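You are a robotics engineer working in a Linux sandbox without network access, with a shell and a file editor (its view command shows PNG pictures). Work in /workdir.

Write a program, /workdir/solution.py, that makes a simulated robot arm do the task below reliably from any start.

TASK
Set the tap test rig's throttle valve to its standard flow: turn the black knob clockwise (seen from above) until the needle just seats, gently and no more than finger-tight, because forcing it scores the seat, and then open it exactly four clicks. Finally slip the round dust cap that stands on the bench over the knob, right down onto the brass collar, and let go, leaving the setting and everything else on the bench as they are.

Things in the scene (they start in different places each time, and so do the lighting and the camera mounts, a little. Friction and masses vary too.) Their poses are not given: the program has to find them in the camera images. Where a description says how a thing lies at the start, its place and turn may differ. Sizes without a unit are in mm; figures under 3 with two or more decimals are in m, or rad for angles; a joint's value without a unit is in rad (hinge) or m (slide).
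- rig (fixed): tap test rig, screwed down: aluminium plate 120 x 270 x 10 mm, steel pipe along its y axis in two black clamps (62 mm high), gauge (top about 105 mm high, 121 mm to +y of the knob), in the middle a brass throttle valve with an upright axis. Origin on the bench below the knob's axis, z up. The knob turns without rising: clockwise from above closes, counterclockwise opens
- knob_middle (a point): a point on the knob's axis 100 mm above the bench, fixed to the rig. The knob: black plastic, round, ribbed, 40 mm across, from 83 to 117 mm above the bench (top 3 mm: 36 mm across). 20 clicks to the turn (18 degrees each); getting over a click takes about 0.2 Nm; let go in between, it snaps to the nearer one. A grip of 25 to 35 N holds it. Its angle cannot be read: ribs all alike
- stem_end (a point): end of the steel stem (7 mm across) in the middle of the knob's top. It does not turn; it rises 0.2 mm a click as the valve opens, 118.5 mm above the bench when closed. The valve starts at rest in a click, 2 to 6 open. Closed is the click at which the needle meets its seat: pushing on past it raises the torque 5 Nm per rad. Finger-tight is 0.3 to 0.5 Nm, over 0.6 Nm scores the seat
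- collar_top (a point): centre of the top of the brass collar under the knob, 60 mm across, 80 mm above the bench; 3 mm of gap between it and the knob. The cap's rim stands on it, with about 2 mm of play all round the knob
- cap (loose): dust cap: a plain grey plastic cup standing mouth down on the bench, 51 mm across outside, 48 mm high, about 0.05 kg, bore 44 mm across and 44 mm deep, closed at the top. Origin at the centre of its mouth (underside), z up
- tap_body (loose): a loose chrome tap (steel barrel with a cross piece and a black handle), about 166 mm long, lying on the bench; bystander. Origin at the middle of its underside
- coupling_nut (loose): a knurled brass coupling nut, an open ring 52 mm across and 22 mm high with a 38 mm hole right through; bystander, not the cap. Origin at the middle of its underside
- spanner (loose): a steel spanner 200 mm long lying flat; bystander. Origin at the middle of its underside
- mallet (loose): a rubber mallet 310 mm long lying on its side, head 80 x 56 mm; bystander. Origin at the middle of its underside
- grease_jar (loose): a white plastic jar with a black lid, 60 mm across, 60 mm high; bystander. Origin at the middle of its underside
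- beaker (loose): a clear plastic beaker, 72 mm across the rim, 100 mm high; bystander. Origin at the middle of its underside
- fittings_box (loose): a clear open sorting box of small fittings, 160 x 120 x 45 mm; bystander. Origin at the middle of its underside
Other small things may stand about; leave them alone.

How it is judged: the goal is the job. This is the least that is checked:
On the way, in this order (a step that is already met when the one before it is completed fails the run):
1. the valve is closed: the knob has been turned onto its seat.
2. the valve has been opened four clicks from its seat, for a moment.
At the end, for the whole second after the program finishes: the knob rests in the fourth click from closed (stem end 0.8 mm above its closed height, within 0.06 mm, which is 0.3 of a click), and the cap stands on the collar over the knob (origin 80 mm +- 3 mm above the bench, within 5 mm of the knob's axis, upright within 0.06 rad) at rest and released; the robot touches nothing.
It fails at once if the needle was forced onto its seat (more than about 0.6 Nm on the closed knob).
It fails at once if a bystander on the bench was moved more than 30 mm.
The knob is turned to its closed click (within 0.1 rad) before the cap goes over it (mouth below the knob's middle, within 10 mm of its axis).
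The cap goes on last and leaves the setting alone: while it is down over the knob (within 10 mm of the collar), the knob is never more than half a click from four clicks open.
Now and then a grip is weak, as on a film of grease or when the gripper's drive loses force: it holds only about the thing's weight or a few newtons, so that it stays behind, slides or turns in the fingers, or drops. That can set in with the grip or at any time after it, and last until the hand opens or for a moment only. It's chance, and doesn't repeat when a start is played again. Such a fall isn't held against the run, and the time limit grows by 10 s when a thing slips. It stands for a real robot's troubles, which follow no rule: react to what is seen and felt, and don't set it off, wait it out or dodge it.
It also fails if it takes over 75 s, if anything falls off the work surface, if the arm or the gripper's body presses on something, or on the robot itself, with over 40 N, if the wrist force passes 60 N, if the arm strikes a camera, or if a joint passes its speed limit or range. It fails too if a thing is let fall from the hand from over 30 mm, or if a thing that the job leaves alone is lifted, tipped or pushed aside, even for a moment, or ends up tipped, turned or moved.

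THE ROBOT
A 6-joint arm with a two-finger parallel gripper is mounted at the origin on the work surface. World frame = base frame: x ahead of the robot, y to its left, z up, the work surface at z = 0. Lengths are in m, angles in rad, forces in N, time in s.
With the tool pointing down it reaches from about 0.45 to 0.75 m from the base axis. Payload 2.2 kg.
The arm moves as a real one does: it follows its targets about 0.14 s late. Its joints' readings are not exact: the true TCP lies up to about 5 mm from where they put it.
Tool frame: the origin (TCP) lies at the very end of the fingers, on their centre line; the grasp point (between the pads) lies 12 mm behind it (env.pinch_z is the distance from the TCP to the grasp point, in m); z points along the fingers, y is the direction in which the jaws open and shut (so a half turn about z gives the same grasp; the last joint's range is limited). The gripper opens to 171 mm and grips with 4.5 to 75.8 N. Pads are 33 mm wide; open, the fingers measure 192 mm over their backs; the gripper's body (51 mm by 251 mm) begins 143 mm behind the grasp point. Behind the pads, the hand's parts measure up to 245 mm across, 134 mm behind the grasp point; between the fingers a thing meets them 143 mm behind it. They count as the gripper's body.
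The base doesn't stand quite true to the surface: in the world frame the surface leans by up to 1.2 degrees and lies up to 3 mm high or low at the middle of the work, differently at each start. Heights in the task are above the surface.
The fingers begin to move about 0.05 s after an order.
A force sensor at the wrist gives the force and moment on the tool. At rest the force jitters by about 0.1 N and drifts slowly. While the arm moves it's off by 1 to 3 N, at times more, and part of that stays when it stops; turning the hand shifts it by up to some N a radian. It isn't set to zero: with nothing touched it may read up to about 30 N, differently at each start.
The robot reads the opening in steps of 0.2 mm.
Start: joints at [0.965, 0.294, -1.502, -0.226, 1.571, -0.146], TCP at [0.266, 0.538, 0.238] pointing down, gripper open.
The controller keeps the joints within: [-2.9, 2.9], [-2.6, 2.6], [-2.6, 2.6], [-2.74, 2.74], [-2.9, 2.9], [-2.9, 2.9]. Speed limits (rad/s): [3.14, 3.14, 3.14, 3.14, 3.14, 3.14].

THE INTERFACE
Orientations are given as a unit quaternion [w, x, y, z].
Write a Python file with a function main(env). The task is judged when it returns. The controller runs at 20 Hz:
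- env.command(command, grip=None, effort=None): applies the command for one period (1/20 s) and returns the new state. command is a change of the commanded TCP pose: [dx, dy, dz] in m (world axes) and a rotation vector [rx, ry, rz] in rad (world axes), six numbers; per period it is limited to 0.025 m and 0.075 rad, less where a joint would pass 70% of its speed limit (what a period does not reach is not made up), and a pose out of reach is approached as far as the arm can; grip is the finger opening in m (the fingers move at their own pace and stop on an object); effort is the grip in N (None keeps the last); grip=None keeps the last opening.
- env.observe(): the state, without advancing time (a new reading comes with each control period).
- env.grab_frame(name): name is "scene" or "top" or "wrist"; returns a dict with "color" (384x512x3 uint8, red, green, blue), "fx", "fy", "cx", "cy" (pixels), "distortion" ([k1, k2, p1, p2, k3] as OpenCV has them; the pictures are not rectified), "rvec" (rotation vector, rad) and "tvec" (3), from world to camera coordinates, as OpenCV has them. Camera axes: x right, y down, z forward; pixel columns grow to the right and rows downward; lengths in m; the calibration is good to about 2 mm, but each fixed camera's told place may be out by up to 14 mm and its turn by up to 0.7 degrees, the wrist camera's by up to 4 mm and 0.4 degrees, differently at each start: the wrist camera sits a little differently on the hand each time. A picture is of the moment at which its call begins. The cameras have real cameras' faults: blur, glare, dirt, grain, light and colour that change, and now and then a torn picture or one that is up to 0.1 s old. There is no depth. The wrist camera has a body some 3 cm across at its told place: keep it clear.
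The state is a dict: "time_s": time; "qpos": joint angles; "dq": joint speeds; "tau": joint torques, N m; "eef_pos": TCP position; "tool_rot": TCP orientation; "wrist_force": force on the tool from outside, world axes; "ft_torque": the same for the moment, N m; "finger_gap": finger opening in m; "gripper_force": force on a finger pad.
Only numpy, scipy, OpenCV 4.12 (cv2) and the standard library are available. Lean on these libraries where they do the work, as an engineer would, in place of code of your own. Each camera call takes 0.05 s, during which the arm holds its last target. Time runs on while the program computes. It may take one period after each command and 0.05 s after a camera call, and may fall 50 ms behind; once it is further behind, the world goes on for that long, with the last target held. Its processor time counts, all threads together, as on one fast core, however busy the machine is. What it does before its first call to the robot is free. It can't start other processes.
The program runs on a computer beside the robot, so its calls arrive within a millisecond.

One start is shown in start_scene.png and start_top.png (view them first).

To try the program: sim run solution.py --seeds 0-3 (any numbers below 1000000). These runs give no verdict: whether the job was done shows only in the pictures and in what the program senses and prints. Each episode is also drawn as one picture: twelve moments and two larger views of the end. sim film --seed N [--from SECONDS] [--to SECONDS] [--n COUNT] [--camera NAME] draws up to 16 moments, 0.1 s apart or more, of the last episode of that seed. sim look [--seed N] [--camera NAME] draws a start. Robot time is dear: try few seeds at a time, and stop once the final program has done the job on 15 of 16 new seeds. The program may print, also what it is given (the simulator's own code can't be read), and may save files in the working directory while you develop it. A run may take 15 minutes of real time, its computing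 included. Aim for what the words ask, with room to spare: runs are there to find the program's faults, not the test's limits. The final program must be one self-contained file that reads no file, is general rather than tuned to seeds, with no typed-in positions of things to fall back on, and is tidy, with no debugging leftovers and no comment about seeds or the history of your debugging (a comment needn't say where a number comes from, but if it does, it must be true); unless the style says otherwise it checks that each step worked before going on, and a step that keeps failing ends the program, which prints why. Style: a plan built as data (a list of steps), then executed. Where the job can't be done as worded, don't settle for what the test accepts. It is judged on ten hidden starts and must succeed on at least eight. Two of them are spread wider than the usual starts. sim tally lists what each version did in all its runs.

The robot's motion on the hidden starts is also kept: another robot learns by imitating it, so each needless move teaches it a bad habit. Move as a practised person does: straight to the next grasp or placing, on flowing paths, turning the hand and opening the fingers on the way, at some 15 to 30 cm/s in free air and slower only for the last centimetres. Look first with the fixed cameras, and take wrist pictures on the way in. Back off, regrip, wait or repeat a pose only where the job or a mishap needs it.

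View /workdir/start_scene.png

View /workdir/start_top.png

```bash
cd /workdir; ls -la; sim --help; sim run --help; sim look --help; sim film --help; nproc; python3 -V
```

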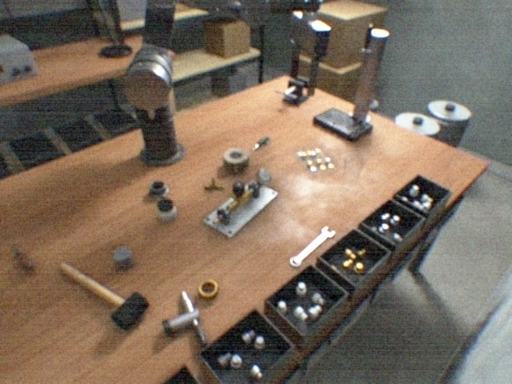

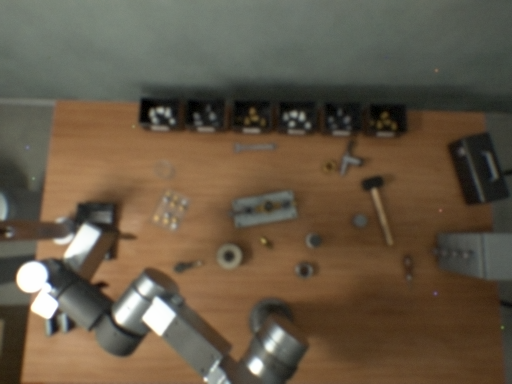

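```text
total 580
drwxr-xr-x  3 agent agent   4096 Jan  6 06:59 .
drwxr-xr-x 23 root  root    4096 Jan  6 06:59 ..
drwxr-xr-x  2 agent agent   4096 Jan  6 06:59 pics
-rw-r--r--  1 agent agent 338198 Jan  1  1970 start_scene.png
-rw-r--r--  1 agent agent 241258 Jan  1  1970 start_top.png
usage: sim [-h] {run,look,film,tally} ...

positional arguments:
  {run,look,film,tally}

options:
  -h, --help            show this help message and exit
usage: sim run [-h] [--seeds SEEDS] [--film] program

positional arguments:
  program

options:
  -h, --help     show this help message and exit
  --seeds SEEDS
  --film
usage: sim look [-h] [--seed SEED] [--camera CAMERA]

options:
  -h, --help       show this help message and exit
  --seed SEED
  --camera CAMERA
usage: sim film [-h] [--seed SEED] [--from START] [--to STOP] [--n N]
                [--camera CAMERA]

options:
  -h, --help       show this help message and exit
  --seed SEED
  --from START
  --to STOP
  --n N
  --camera CAMERA
4
Python 3.13.15
```

```bash
cd /workdir; mkdir -p d; cat > probe.py <<'E'
import numpy as np, cv2, pickle, time, os
def main(env):
    s=env.observe()
    print({k:np.round(v,3) for k,v in s.items()}, env.pinch_z, [a for a in dir(env) if not a.startswith('_')])
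    out={}
    for n in ['scene','top','wrist']:
        out[n]=[env.grab_frame(n) for i in range(3)]
        f=out[n][0]
        R=cv2.Rodrigues(np.array(f['rvec'],float))[0]
        print(n,{k:np.round(v,3) for k,v in f.items() if k!='color'},'C',np.round(-R.T@f['tvec'],3),'\n',np.round(R,3))
    out['s']=env.observe()
    pickle.dump(out,open('d/start_%d.pkl'%time.time_ns(),'wb'))
E
sim run probe.py --seeds 0-3; ls d pics; python3 -c "import cv2,scipy,numpy;print(cv2.__version__,scipy.__version__,numpy.__version__)"
```

```text
seed 0: ran (1.75 s)
  peaks (forces smoothed over 0.04 s; joint_speed as a share of its limit): {'wrist_N': 0.32, 'joint_speed': 0.0}
  printed:
    {'time_s': np.float64(0.0), 'qpos': array([ 0.965,  0.302, -1.512, -0.22 ,  1.571, -0.146]), 'dq': array([-0.003,  0.005, -0.006,  0.004, -0.003,  0.   ]), 'tau': array([-1.6900e-01, -4.3600e+01,  2.7557e+01, -6.3620e+00, -7.0000e-02,
            2.5000e-02]), 'eef_pos': array([0.263, 0.533, 0.228]), 'tool_rot': array([ 0.005,  0.85 ,  0.527, -0.011]), 'wrist_force': array([  4.863,   9.488, -15.902]), 'ft_torque': array([ 0.233, -0.288, -0.099]), 'gripper_force': np.float64(0.0), 'finger_gap': np.float64(0.172)} 0.0115 ['IKError', 'command', 'grab_frame', 'observe', 'pinch_z']
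    scene {'fx': np.float64(341.269), 'fy': np.float64(341.269), 'cx': np.float64(255.5), 'cy': np.float64(191.5), 'distortion': array([-0.05,  0.06,  0.  ,  0.  ,  0.  ]), 'rvec': array([ 2.149,  0.964, -0.405]), 'tvec': array([-0.378, -0.176,  1.442])} C [ 1.121 -0.512  0.858] 
     [[ 0.669  0.744  0.011]
     [ 0.512 -0.449 -0.732]
     [-0.539  0.495 -0.681]]
    top {'fx': np.float64(277.781), 'fy': np.float64(277.781), 'cx': np.float64(269.644), 'cy': np.float64(194.465), 'distortion': array([0., 0., 0., 0., 0.]), 'rvec': array([ 2.131, -2.161,  0.138]), 'tvec': array([0.03 , 0.549, 1.166])} C [0.384 0.013 1.231] 
     [[-0.013 -1.    -0.01 ]
     [-0.99   0.014 -0.137]
     [ 0.137  0.008 -0.991]]
    wrist {'fx': np.float64(314.776), 'fy': np.float64(314.296), 'cx': np.float64(253.988), 'cy': np.float64(188.924), 'distortion': array([-0.054,  0.059, -0.   ,  0.   , -0.02 ]), 'rvec': array([-2.859,  0.67 ,  0.076]), 'tvec': array([0.006, 0.556, 0.595])} C [0.293 0.6   0.465] 
     [[ 0.896 -0.444 -0.003]
     [-0.434 -0.876  0.209]
     [-0.096 -0.186 -0.978]]
seed 1: ran (1.75 s)
  peaks (forces smoothed over 0.04 s; joint_speed as a share of its limit): {'wrist_N': 0.12, 'joint_speed': 0.0}
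  printed:
    {'time_s': np.float64(0.0), 'qpos': array([ 0.965,  0.302, -1.502, -0.22 ,  1.571, -0.146]), 'dq': array([-0.003,  0.   ,  0.   , -0.001, -0.001,  0.001]), 'tau': array([-8.0800e-01, -4.3199e+01,  3.0451e+01, -6.3380e+00, -2.5000e-02,
            5.7000e-02]), 'eef_pos': array([0.265, 0.536, 0.233]), 'tool_rot': array([ 0.003,  0.85 ,  0.527, -0.006]), 'wrist_force': array([ 1.452, -8.944, -4.098]), 'ft_torque': array([-0.084,  0.048, -0.114]), 'gripper_force': np.float64(0.0), 'finger_gap': np.float64(0.172)} 0.0115 ['IKError', 'command', 'grab_frame', 'observe', 'pinch_z']
    scene {'fx': np.float64(341.269), 'fy': np.float64(341.269), 'cx': np.float64(255.5), 'cy': np.float64(191.5), 'distortion': array([-0.05,  0.06,  0.  ,  0.  ,  0.  ]), 'rvec': array([ 2.131,  0.927, -0.427]), 'tvec': array([-0.39 , -0.171,  1.43 ])} C [ 1.141 -0.523  0.807] 
     [[ 0.681  0.733 -0.003]
     [ 0.479 -0.448 -0.755]
     [-0.554  0.512 -0.656]]
    top {'fx': np.float64(277.781), 'fy': np.float64(277.781), 'cx': np.float64(269.644), 'cy': np.float64(194.465), 'distortion': array([0., 0., 0., 0., 0.]), 'rvec': array([ 2.13 , -2.174,  0.134]), 'tvec': array([0.057, 0.533, 1.187])} C [0.376 0.041 1.246] 
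     [[-0.02  -1.    -0.006]
     [-0.991  0.021 -0.129]
     [ 0.13   0.004 -0.992]]
    wrist {'fx': np.float64(314.776), 'fy': np.float64(314.296), 'cx': np.float64(253.988), 'cy': np.float64(188.924), 'distortion': array([-0.054,  0.059, -0.   ,  0.   , -0.02 ]), 'rvec': array([-2.868,  0.672,  0.071]), 'tvec': array([0.005, 0.562, 0.595])} C [0.294 0.601 0.471] 
     [[ 0.896 -0.444 -0.002]
     [-0.435 -0.878  0.2  ]
     [-0.09  -0.178 -0.98 ]]
seed 2: ran (1.75 s)
  peaks (forces smoothed over 0.04 s; joint_speed as a share of its limit): {'wrist_N': 0.11, 'joint_speed': 0.0}
  printed:
    {'time_s': np.float64(0.0), 'qpos': array([ 0.965,  0.294, -1.512, -0.22 ,  1.571, -0.146]), 'dq': array([-0.003, -0.   ,  0.001, -0.   , -0.001, -0.001]), 'tau': array([ 1.6000e-02, -4.6777e+01,  2.7793e+01, -6.2950e+00, -6.0000e-02,
           -4.4000e-02]), 'eef_pos': array([0.263, 0.533, 0.232]), 'tool_rot': array([ 0.003,  0.85 ,  0.527, -0.007]), 'wrist_force': array([ -0.362,  -3.492, -13.62 ]), 'ft_torque': array([ 0.138,  0.176, -0.047]), 'gripper_force': np.float64(0.0), 'finger_gap': np.float64(0.172)} 0.0115 ['IKError', 'command', 'grab_frame', 'observe', 'pinch_z']
    scene {'fx': np.float64(341.269), 'fy': np.float64(341.269), 'cx': np.float64(255.5), 'cy': np.float64(191.5), 'distortion': array([-0.05,  0.06,  0.  ,  0.  ,  0.  ]), 'rvec': array([ 2.154,  0.969, -0.423]), 'tvec': array([-0.375, -0.198,  1.431])} C [ 1.134 -0.5    0.833] 
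     [[ 0.663  0.749 -0.002]
     [ 0.511 -0.454 -0.73 ]
     [-0.548  0.483 -0.683]]
    top {'fx': np.float64(277.781), 'fy': np.float64(277.781), 'cx': np.float64(269.644), 'cy': np.float64(194.465), 'distortion': array([0., 0., 0., 0., 0.]), 'rvec': array([ 2.161, -2.136,  0.171]), 'tvec': array([0.017, 0.552, 1.19 ])} C [0.369 0.035 1.258] 
     [[ 0.011 -1.     0.011]
     [-0.989 -0.012 -0.148]
     [ 0.148 -0.009 -0.989]]
    wrist {'fx': np.float64(314.776), 'fy': np.float64(314.296), 'cx': np.float64(253.988), 'cy': np.float64(188.924), 'distortion': array([-0.054,  0.059, -0.   ,  0.   , -0.02 ]), 'rvec': array([-2.866,  0.671,  0.072]), 'tvec': array([0.005, 0.558, 0.595])} C [0.292 0.599 0.47 ] 
     [[ 0.896 -0.444 -0.002]
     [-0.435 -0.878  0.202]
     [-0.092 -0.18  -0.979]]
seed 3: ran (1.75 s)
  peaks (forces smoothed over 0.04 s; joint_speed as a share of its limit): {'wrist_N': 0.12, 'joint_speed': 0.0}
  printed:
    {'time_s': np.float64(0.0), 'qpos': array([ 0.964,  0.294, -1.502, -0.22 ,  1.571, -0.146]), 'dq': array([-0.003,  0.   ,  0.001, -0.   , -0.002, -0.   ]), 'tau': array([ 8.6400e-01, -4.7008e+01,  3.0247e+01, -6.2900e+00,  1.9000e-02,
           -9.0000e-03]), 'eef_pos': array([0.265, 0.536, 0.237]), 'tool_rot': array([ 0.001,  0.85 ,  0.527, -0.003]), 'wrist_force': array([ 4.448, -0.076,  0.301]), 'ft_torque': array([-0.01 , -0.057, -0.021]), 'gripper_force': np.float64(0.0), 'finger_gap': np.float64(0.172)} 0.0115 ['IKError', 'command', 'grab_frame', 'observe', 'pinch_z']
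    scene {'fx': np.float64(341.269), 'fy': np.float64(341.269), 'cx': np.float64(255.5), 'cy': np.float64(191.5), 'distortion': array([-0.05,  0.06,  0.  ,  0.  ,  0.  ]), 'rvec': array([ 2.167,  0.984, -0.399]), 'tvec': array([-0.372, -0.22 ,  1.432])} C [ 1.122 -0.508  0.848] 
     [[ 0.662  0.75   0.012]
     [ 0.529 -0.456 -0.715]
     [-0.531  0.48  -0.699]]
    top {'fx': np.float64(277.781), 'fy': np.float64(277.781), 'cx': np.float64(269.644), 'cy': np.float64(194.465), 'distortion': array([0., 0., 0., 0., 0.]), 'rvec': array([ 2.173, -2.123,  0.132]), 'tvec': array([0.031, 0.524, 1.192])} C [0.362 0.03  1.251] 
     [[ 0.024 -1.    -0.008]
     [-0.991 -0.022 -0.132]
     [ 0.132  0.011 -0.991]]
    wrist {'fx': np.float64(314.776), 'fy': np.float64(314.296), 'cx': np.float64(253.988), 'cy': np.float64(188.924), 'distortion': array([-0.054,  0.059, -0.   ,  0.   , -0.02 ]), 'rvec': array([-2.875,  0.674,  0.066]), 'tvec': array([0.004, 0.564, 0.596])} C [0.293 0.6   0.476] 
     [[ 0.896 -0.445 -0.001]
     [-0.436 -0.879  0.192]
     [-0.086 -0.172 -0.981]]
4 run
d:
start_1799218776524712594.pkl
start_1799218776738334367.pkl
start_1799218776886675143.pkl
start_1799218776931693865.pkl

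pics:
4.12.0 1.16.1 2.3.5
```

```bash
cd /workdir; cat > view.py <<'E'
import pickle,glob,cv2,numpy as np
fs=sorted(glob.glob('d/start_*.pkl'))
D=[pickle.load(open(f,'rb')) for f in fs]
for n in ['scene','top','wrist']:
    ims=[cv2.resize(d[n][0]['color'][...,::-1],None,fx=2,fy=2,interpolation=cv2.INTER_CUBIC) for d in D[:4]]
    cv2.imwrite(f'd/{n}.png',np.vstack([np.hstack(ims[:2]),np.hstack(ims[2:])]))
E
python3 view.py; sim look --seed 5; sim look --seed 5 --camera top; ls pics
```

View /workdir/d/scene.png

View /workdir/d/top.png

View /workdir/d/wrist.png

```text
picture: /workdir/pics/look_1.png
picture: /workdir/pics/look_2.png
look_1.png
look_2.png
```

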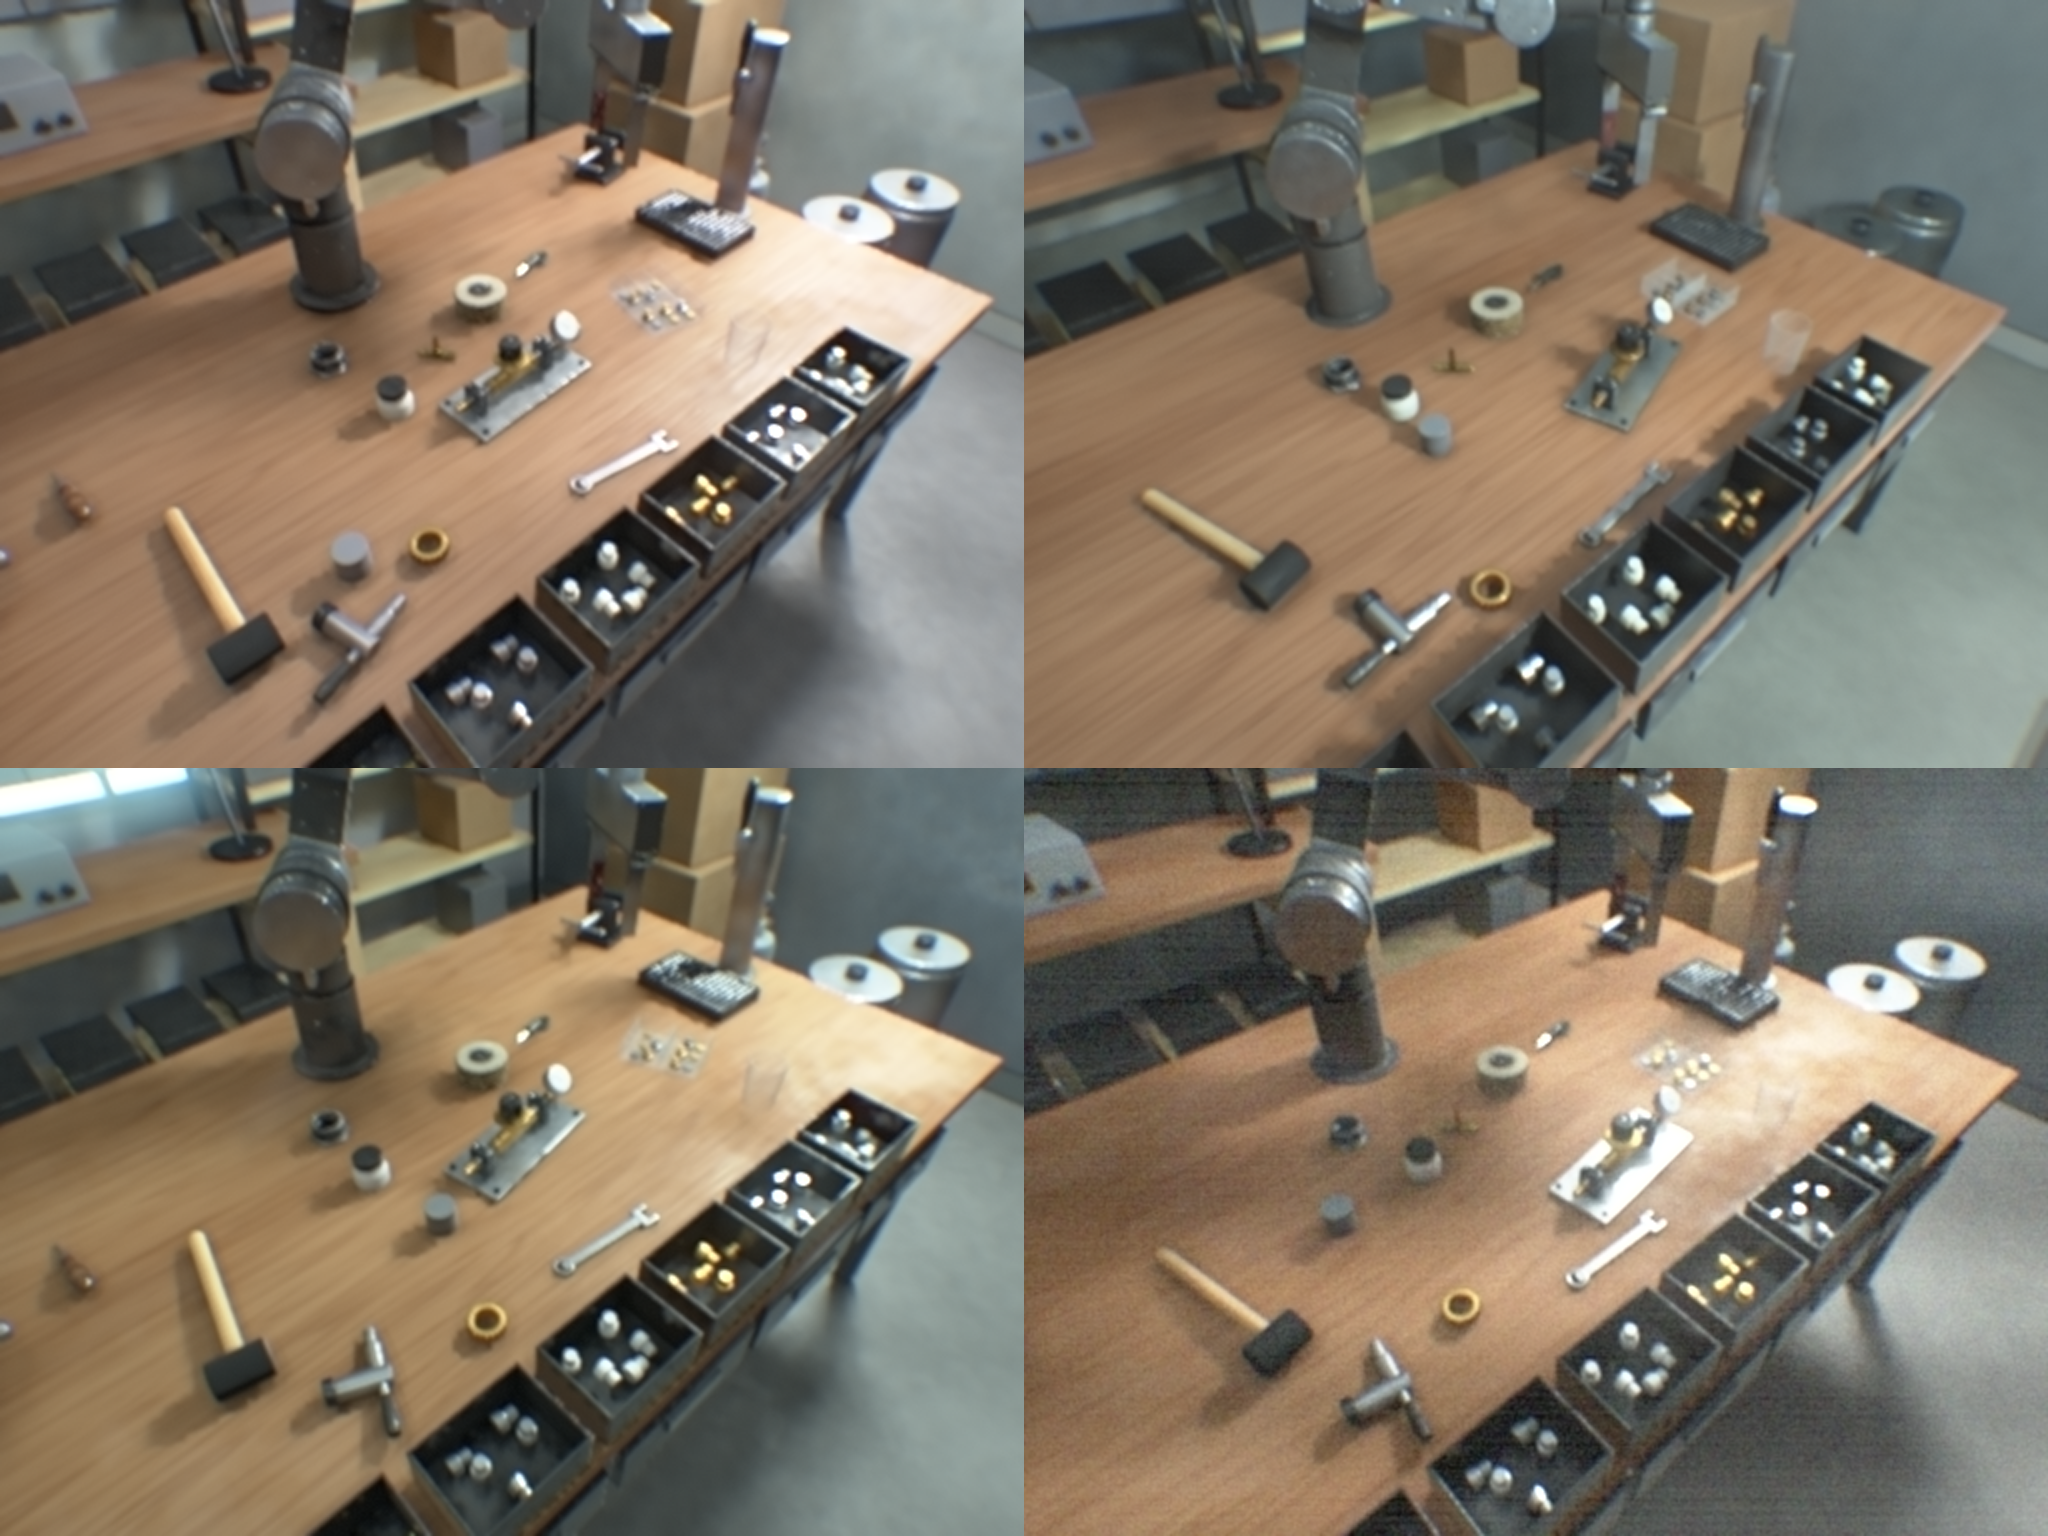

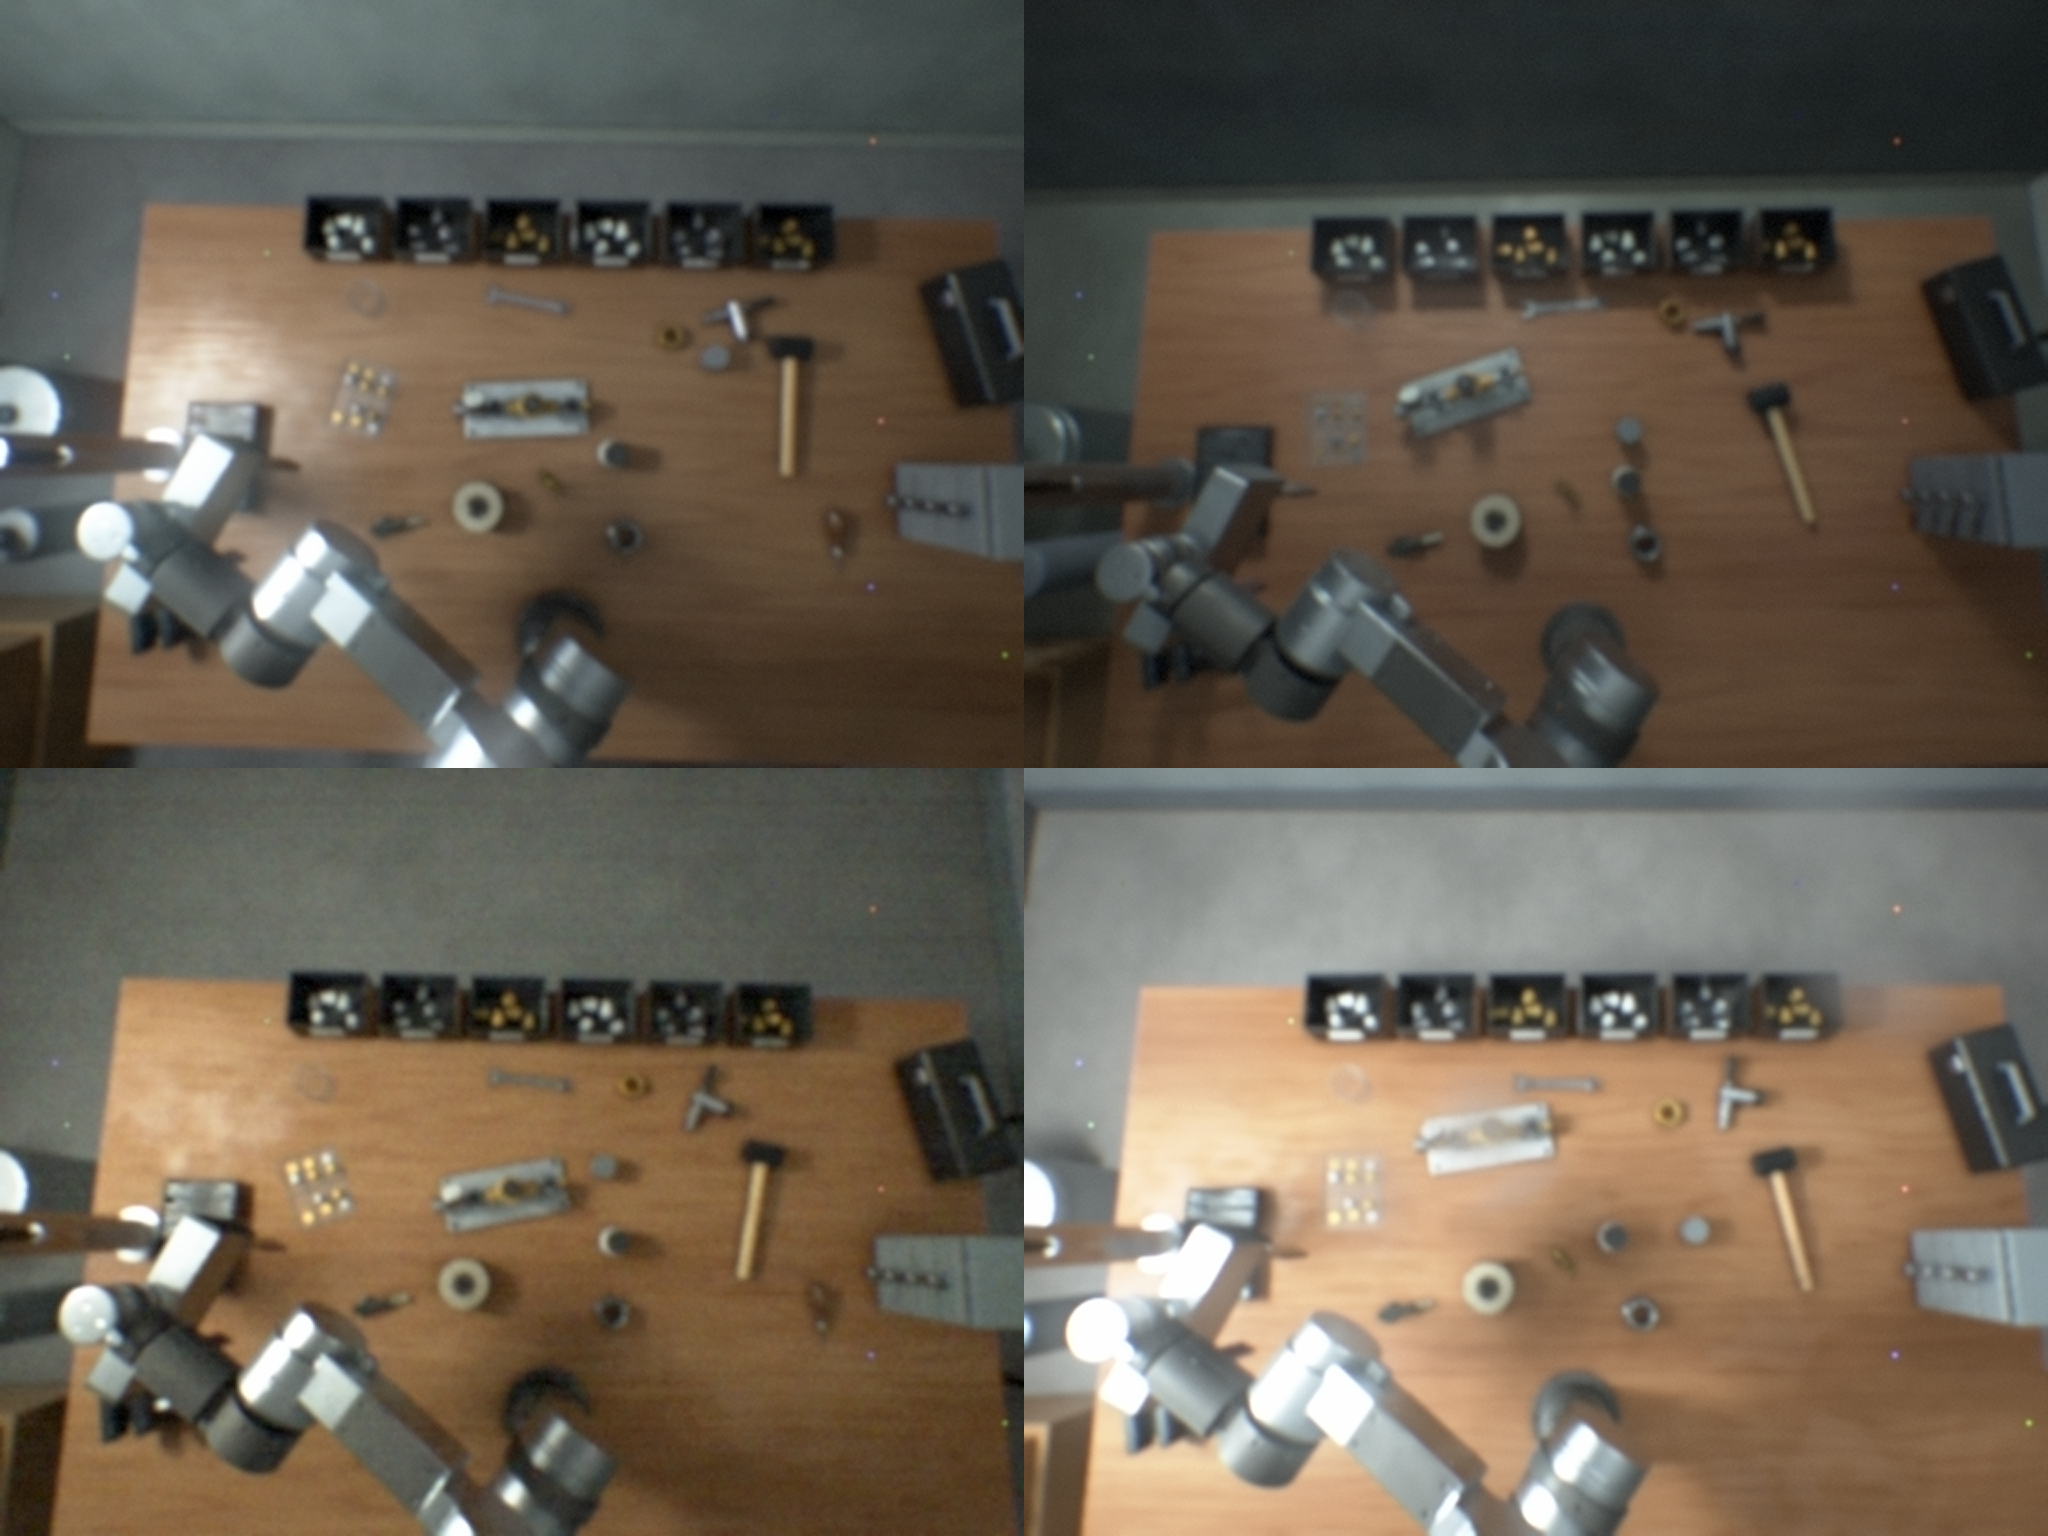

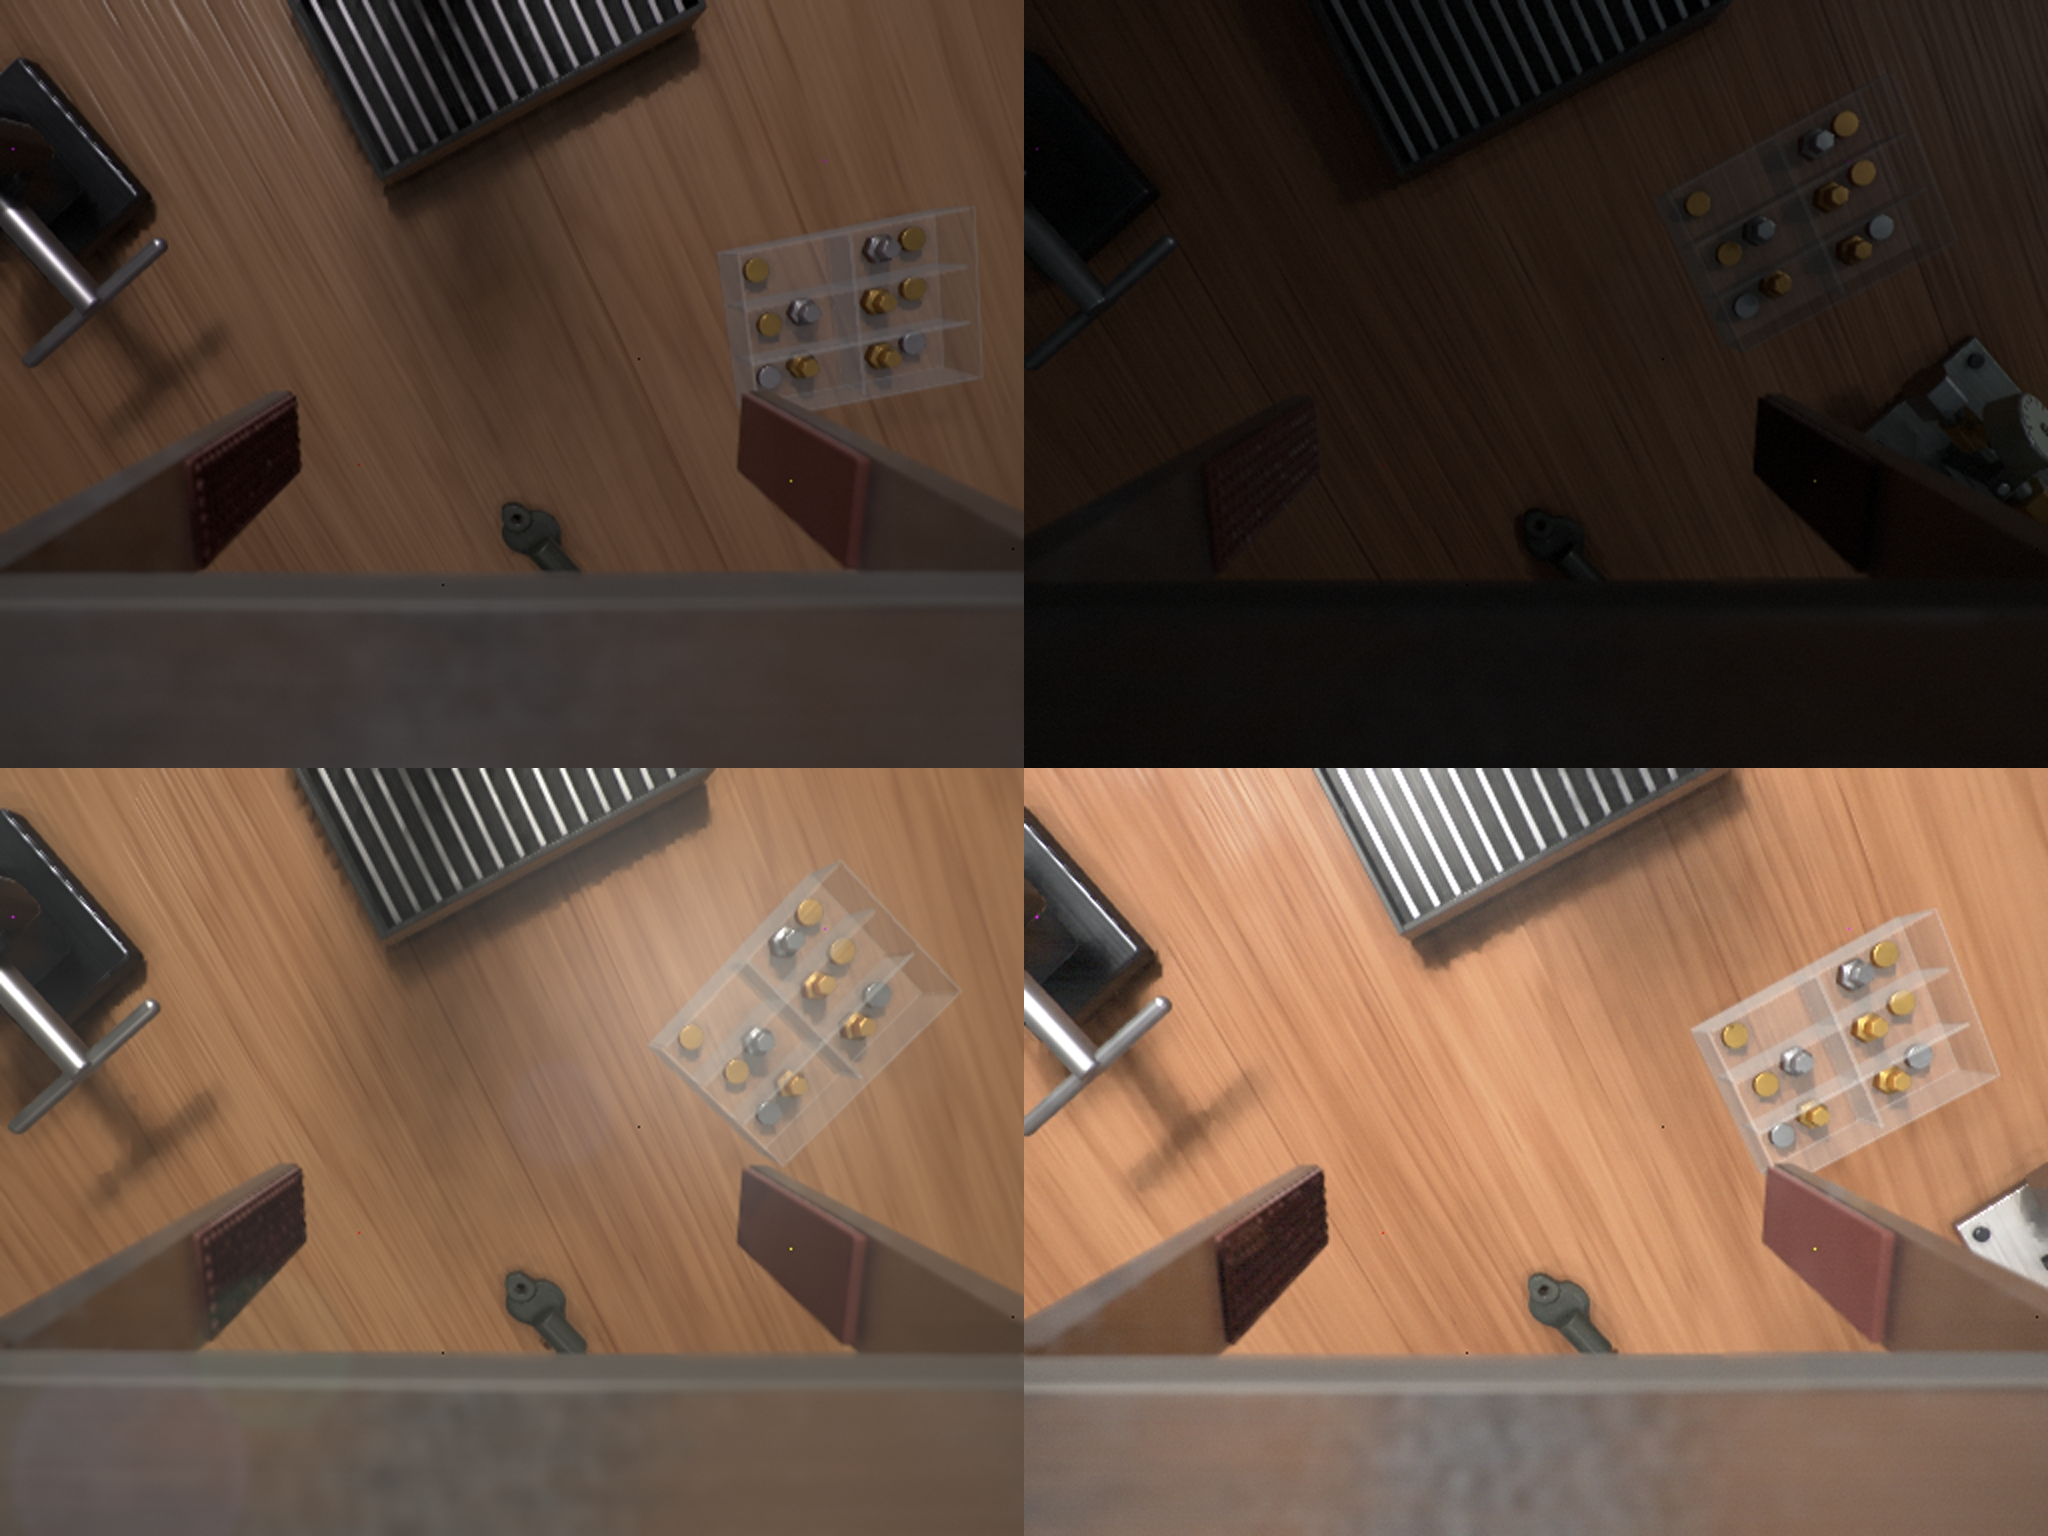

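```bash
cd /workdir; sed -i '/print/d' probe.py; sim run probe.py --seeds 4-23 | grep -c ran; cat > view.py <<'E'
import pickle,glob,cv2,numpy as np
fs=sorted(glob.glob('d/start_*.pkl'))
D=[pickle.load(open(f,'rb')) for f in fs]
def ortho(f,z,res=0.003):
    xs=np.arange(0.9,0.15,-res); ys=np.arange(0.6,-0.6,-res)
    X,Y=np.meshgrid(xs,ys,indexing='ij')
    P=np.stack([X,Y,0*X+z],-1).reshape(-1,3)
    K=np.array([[f['fx'],0,f['cx']],[0,f['fy'],f['cy']],[0,0,1]])
    uv=cv2.projectPoints(P,f['rvec'],f['tvec'],K,f['distortion'])[0].reshape(*X.shape,2).astype('f4')
    return cv2.remap(f['color'][...,::-1],uv,None,cv2.INTER_CUBIC)
for n in ['scene','top']:
    ims=[ortho(d[n][0],0.0) for d in D]
    cv2.imwrite(f'd/{n}.png',np.vstack([np.hstack(ims[i:i+4]) for i in range(0,24,4)]))
E
python3 view.py
```

View /workdir/d/top.png

View /workdir/d/scene.png

```text
20
```

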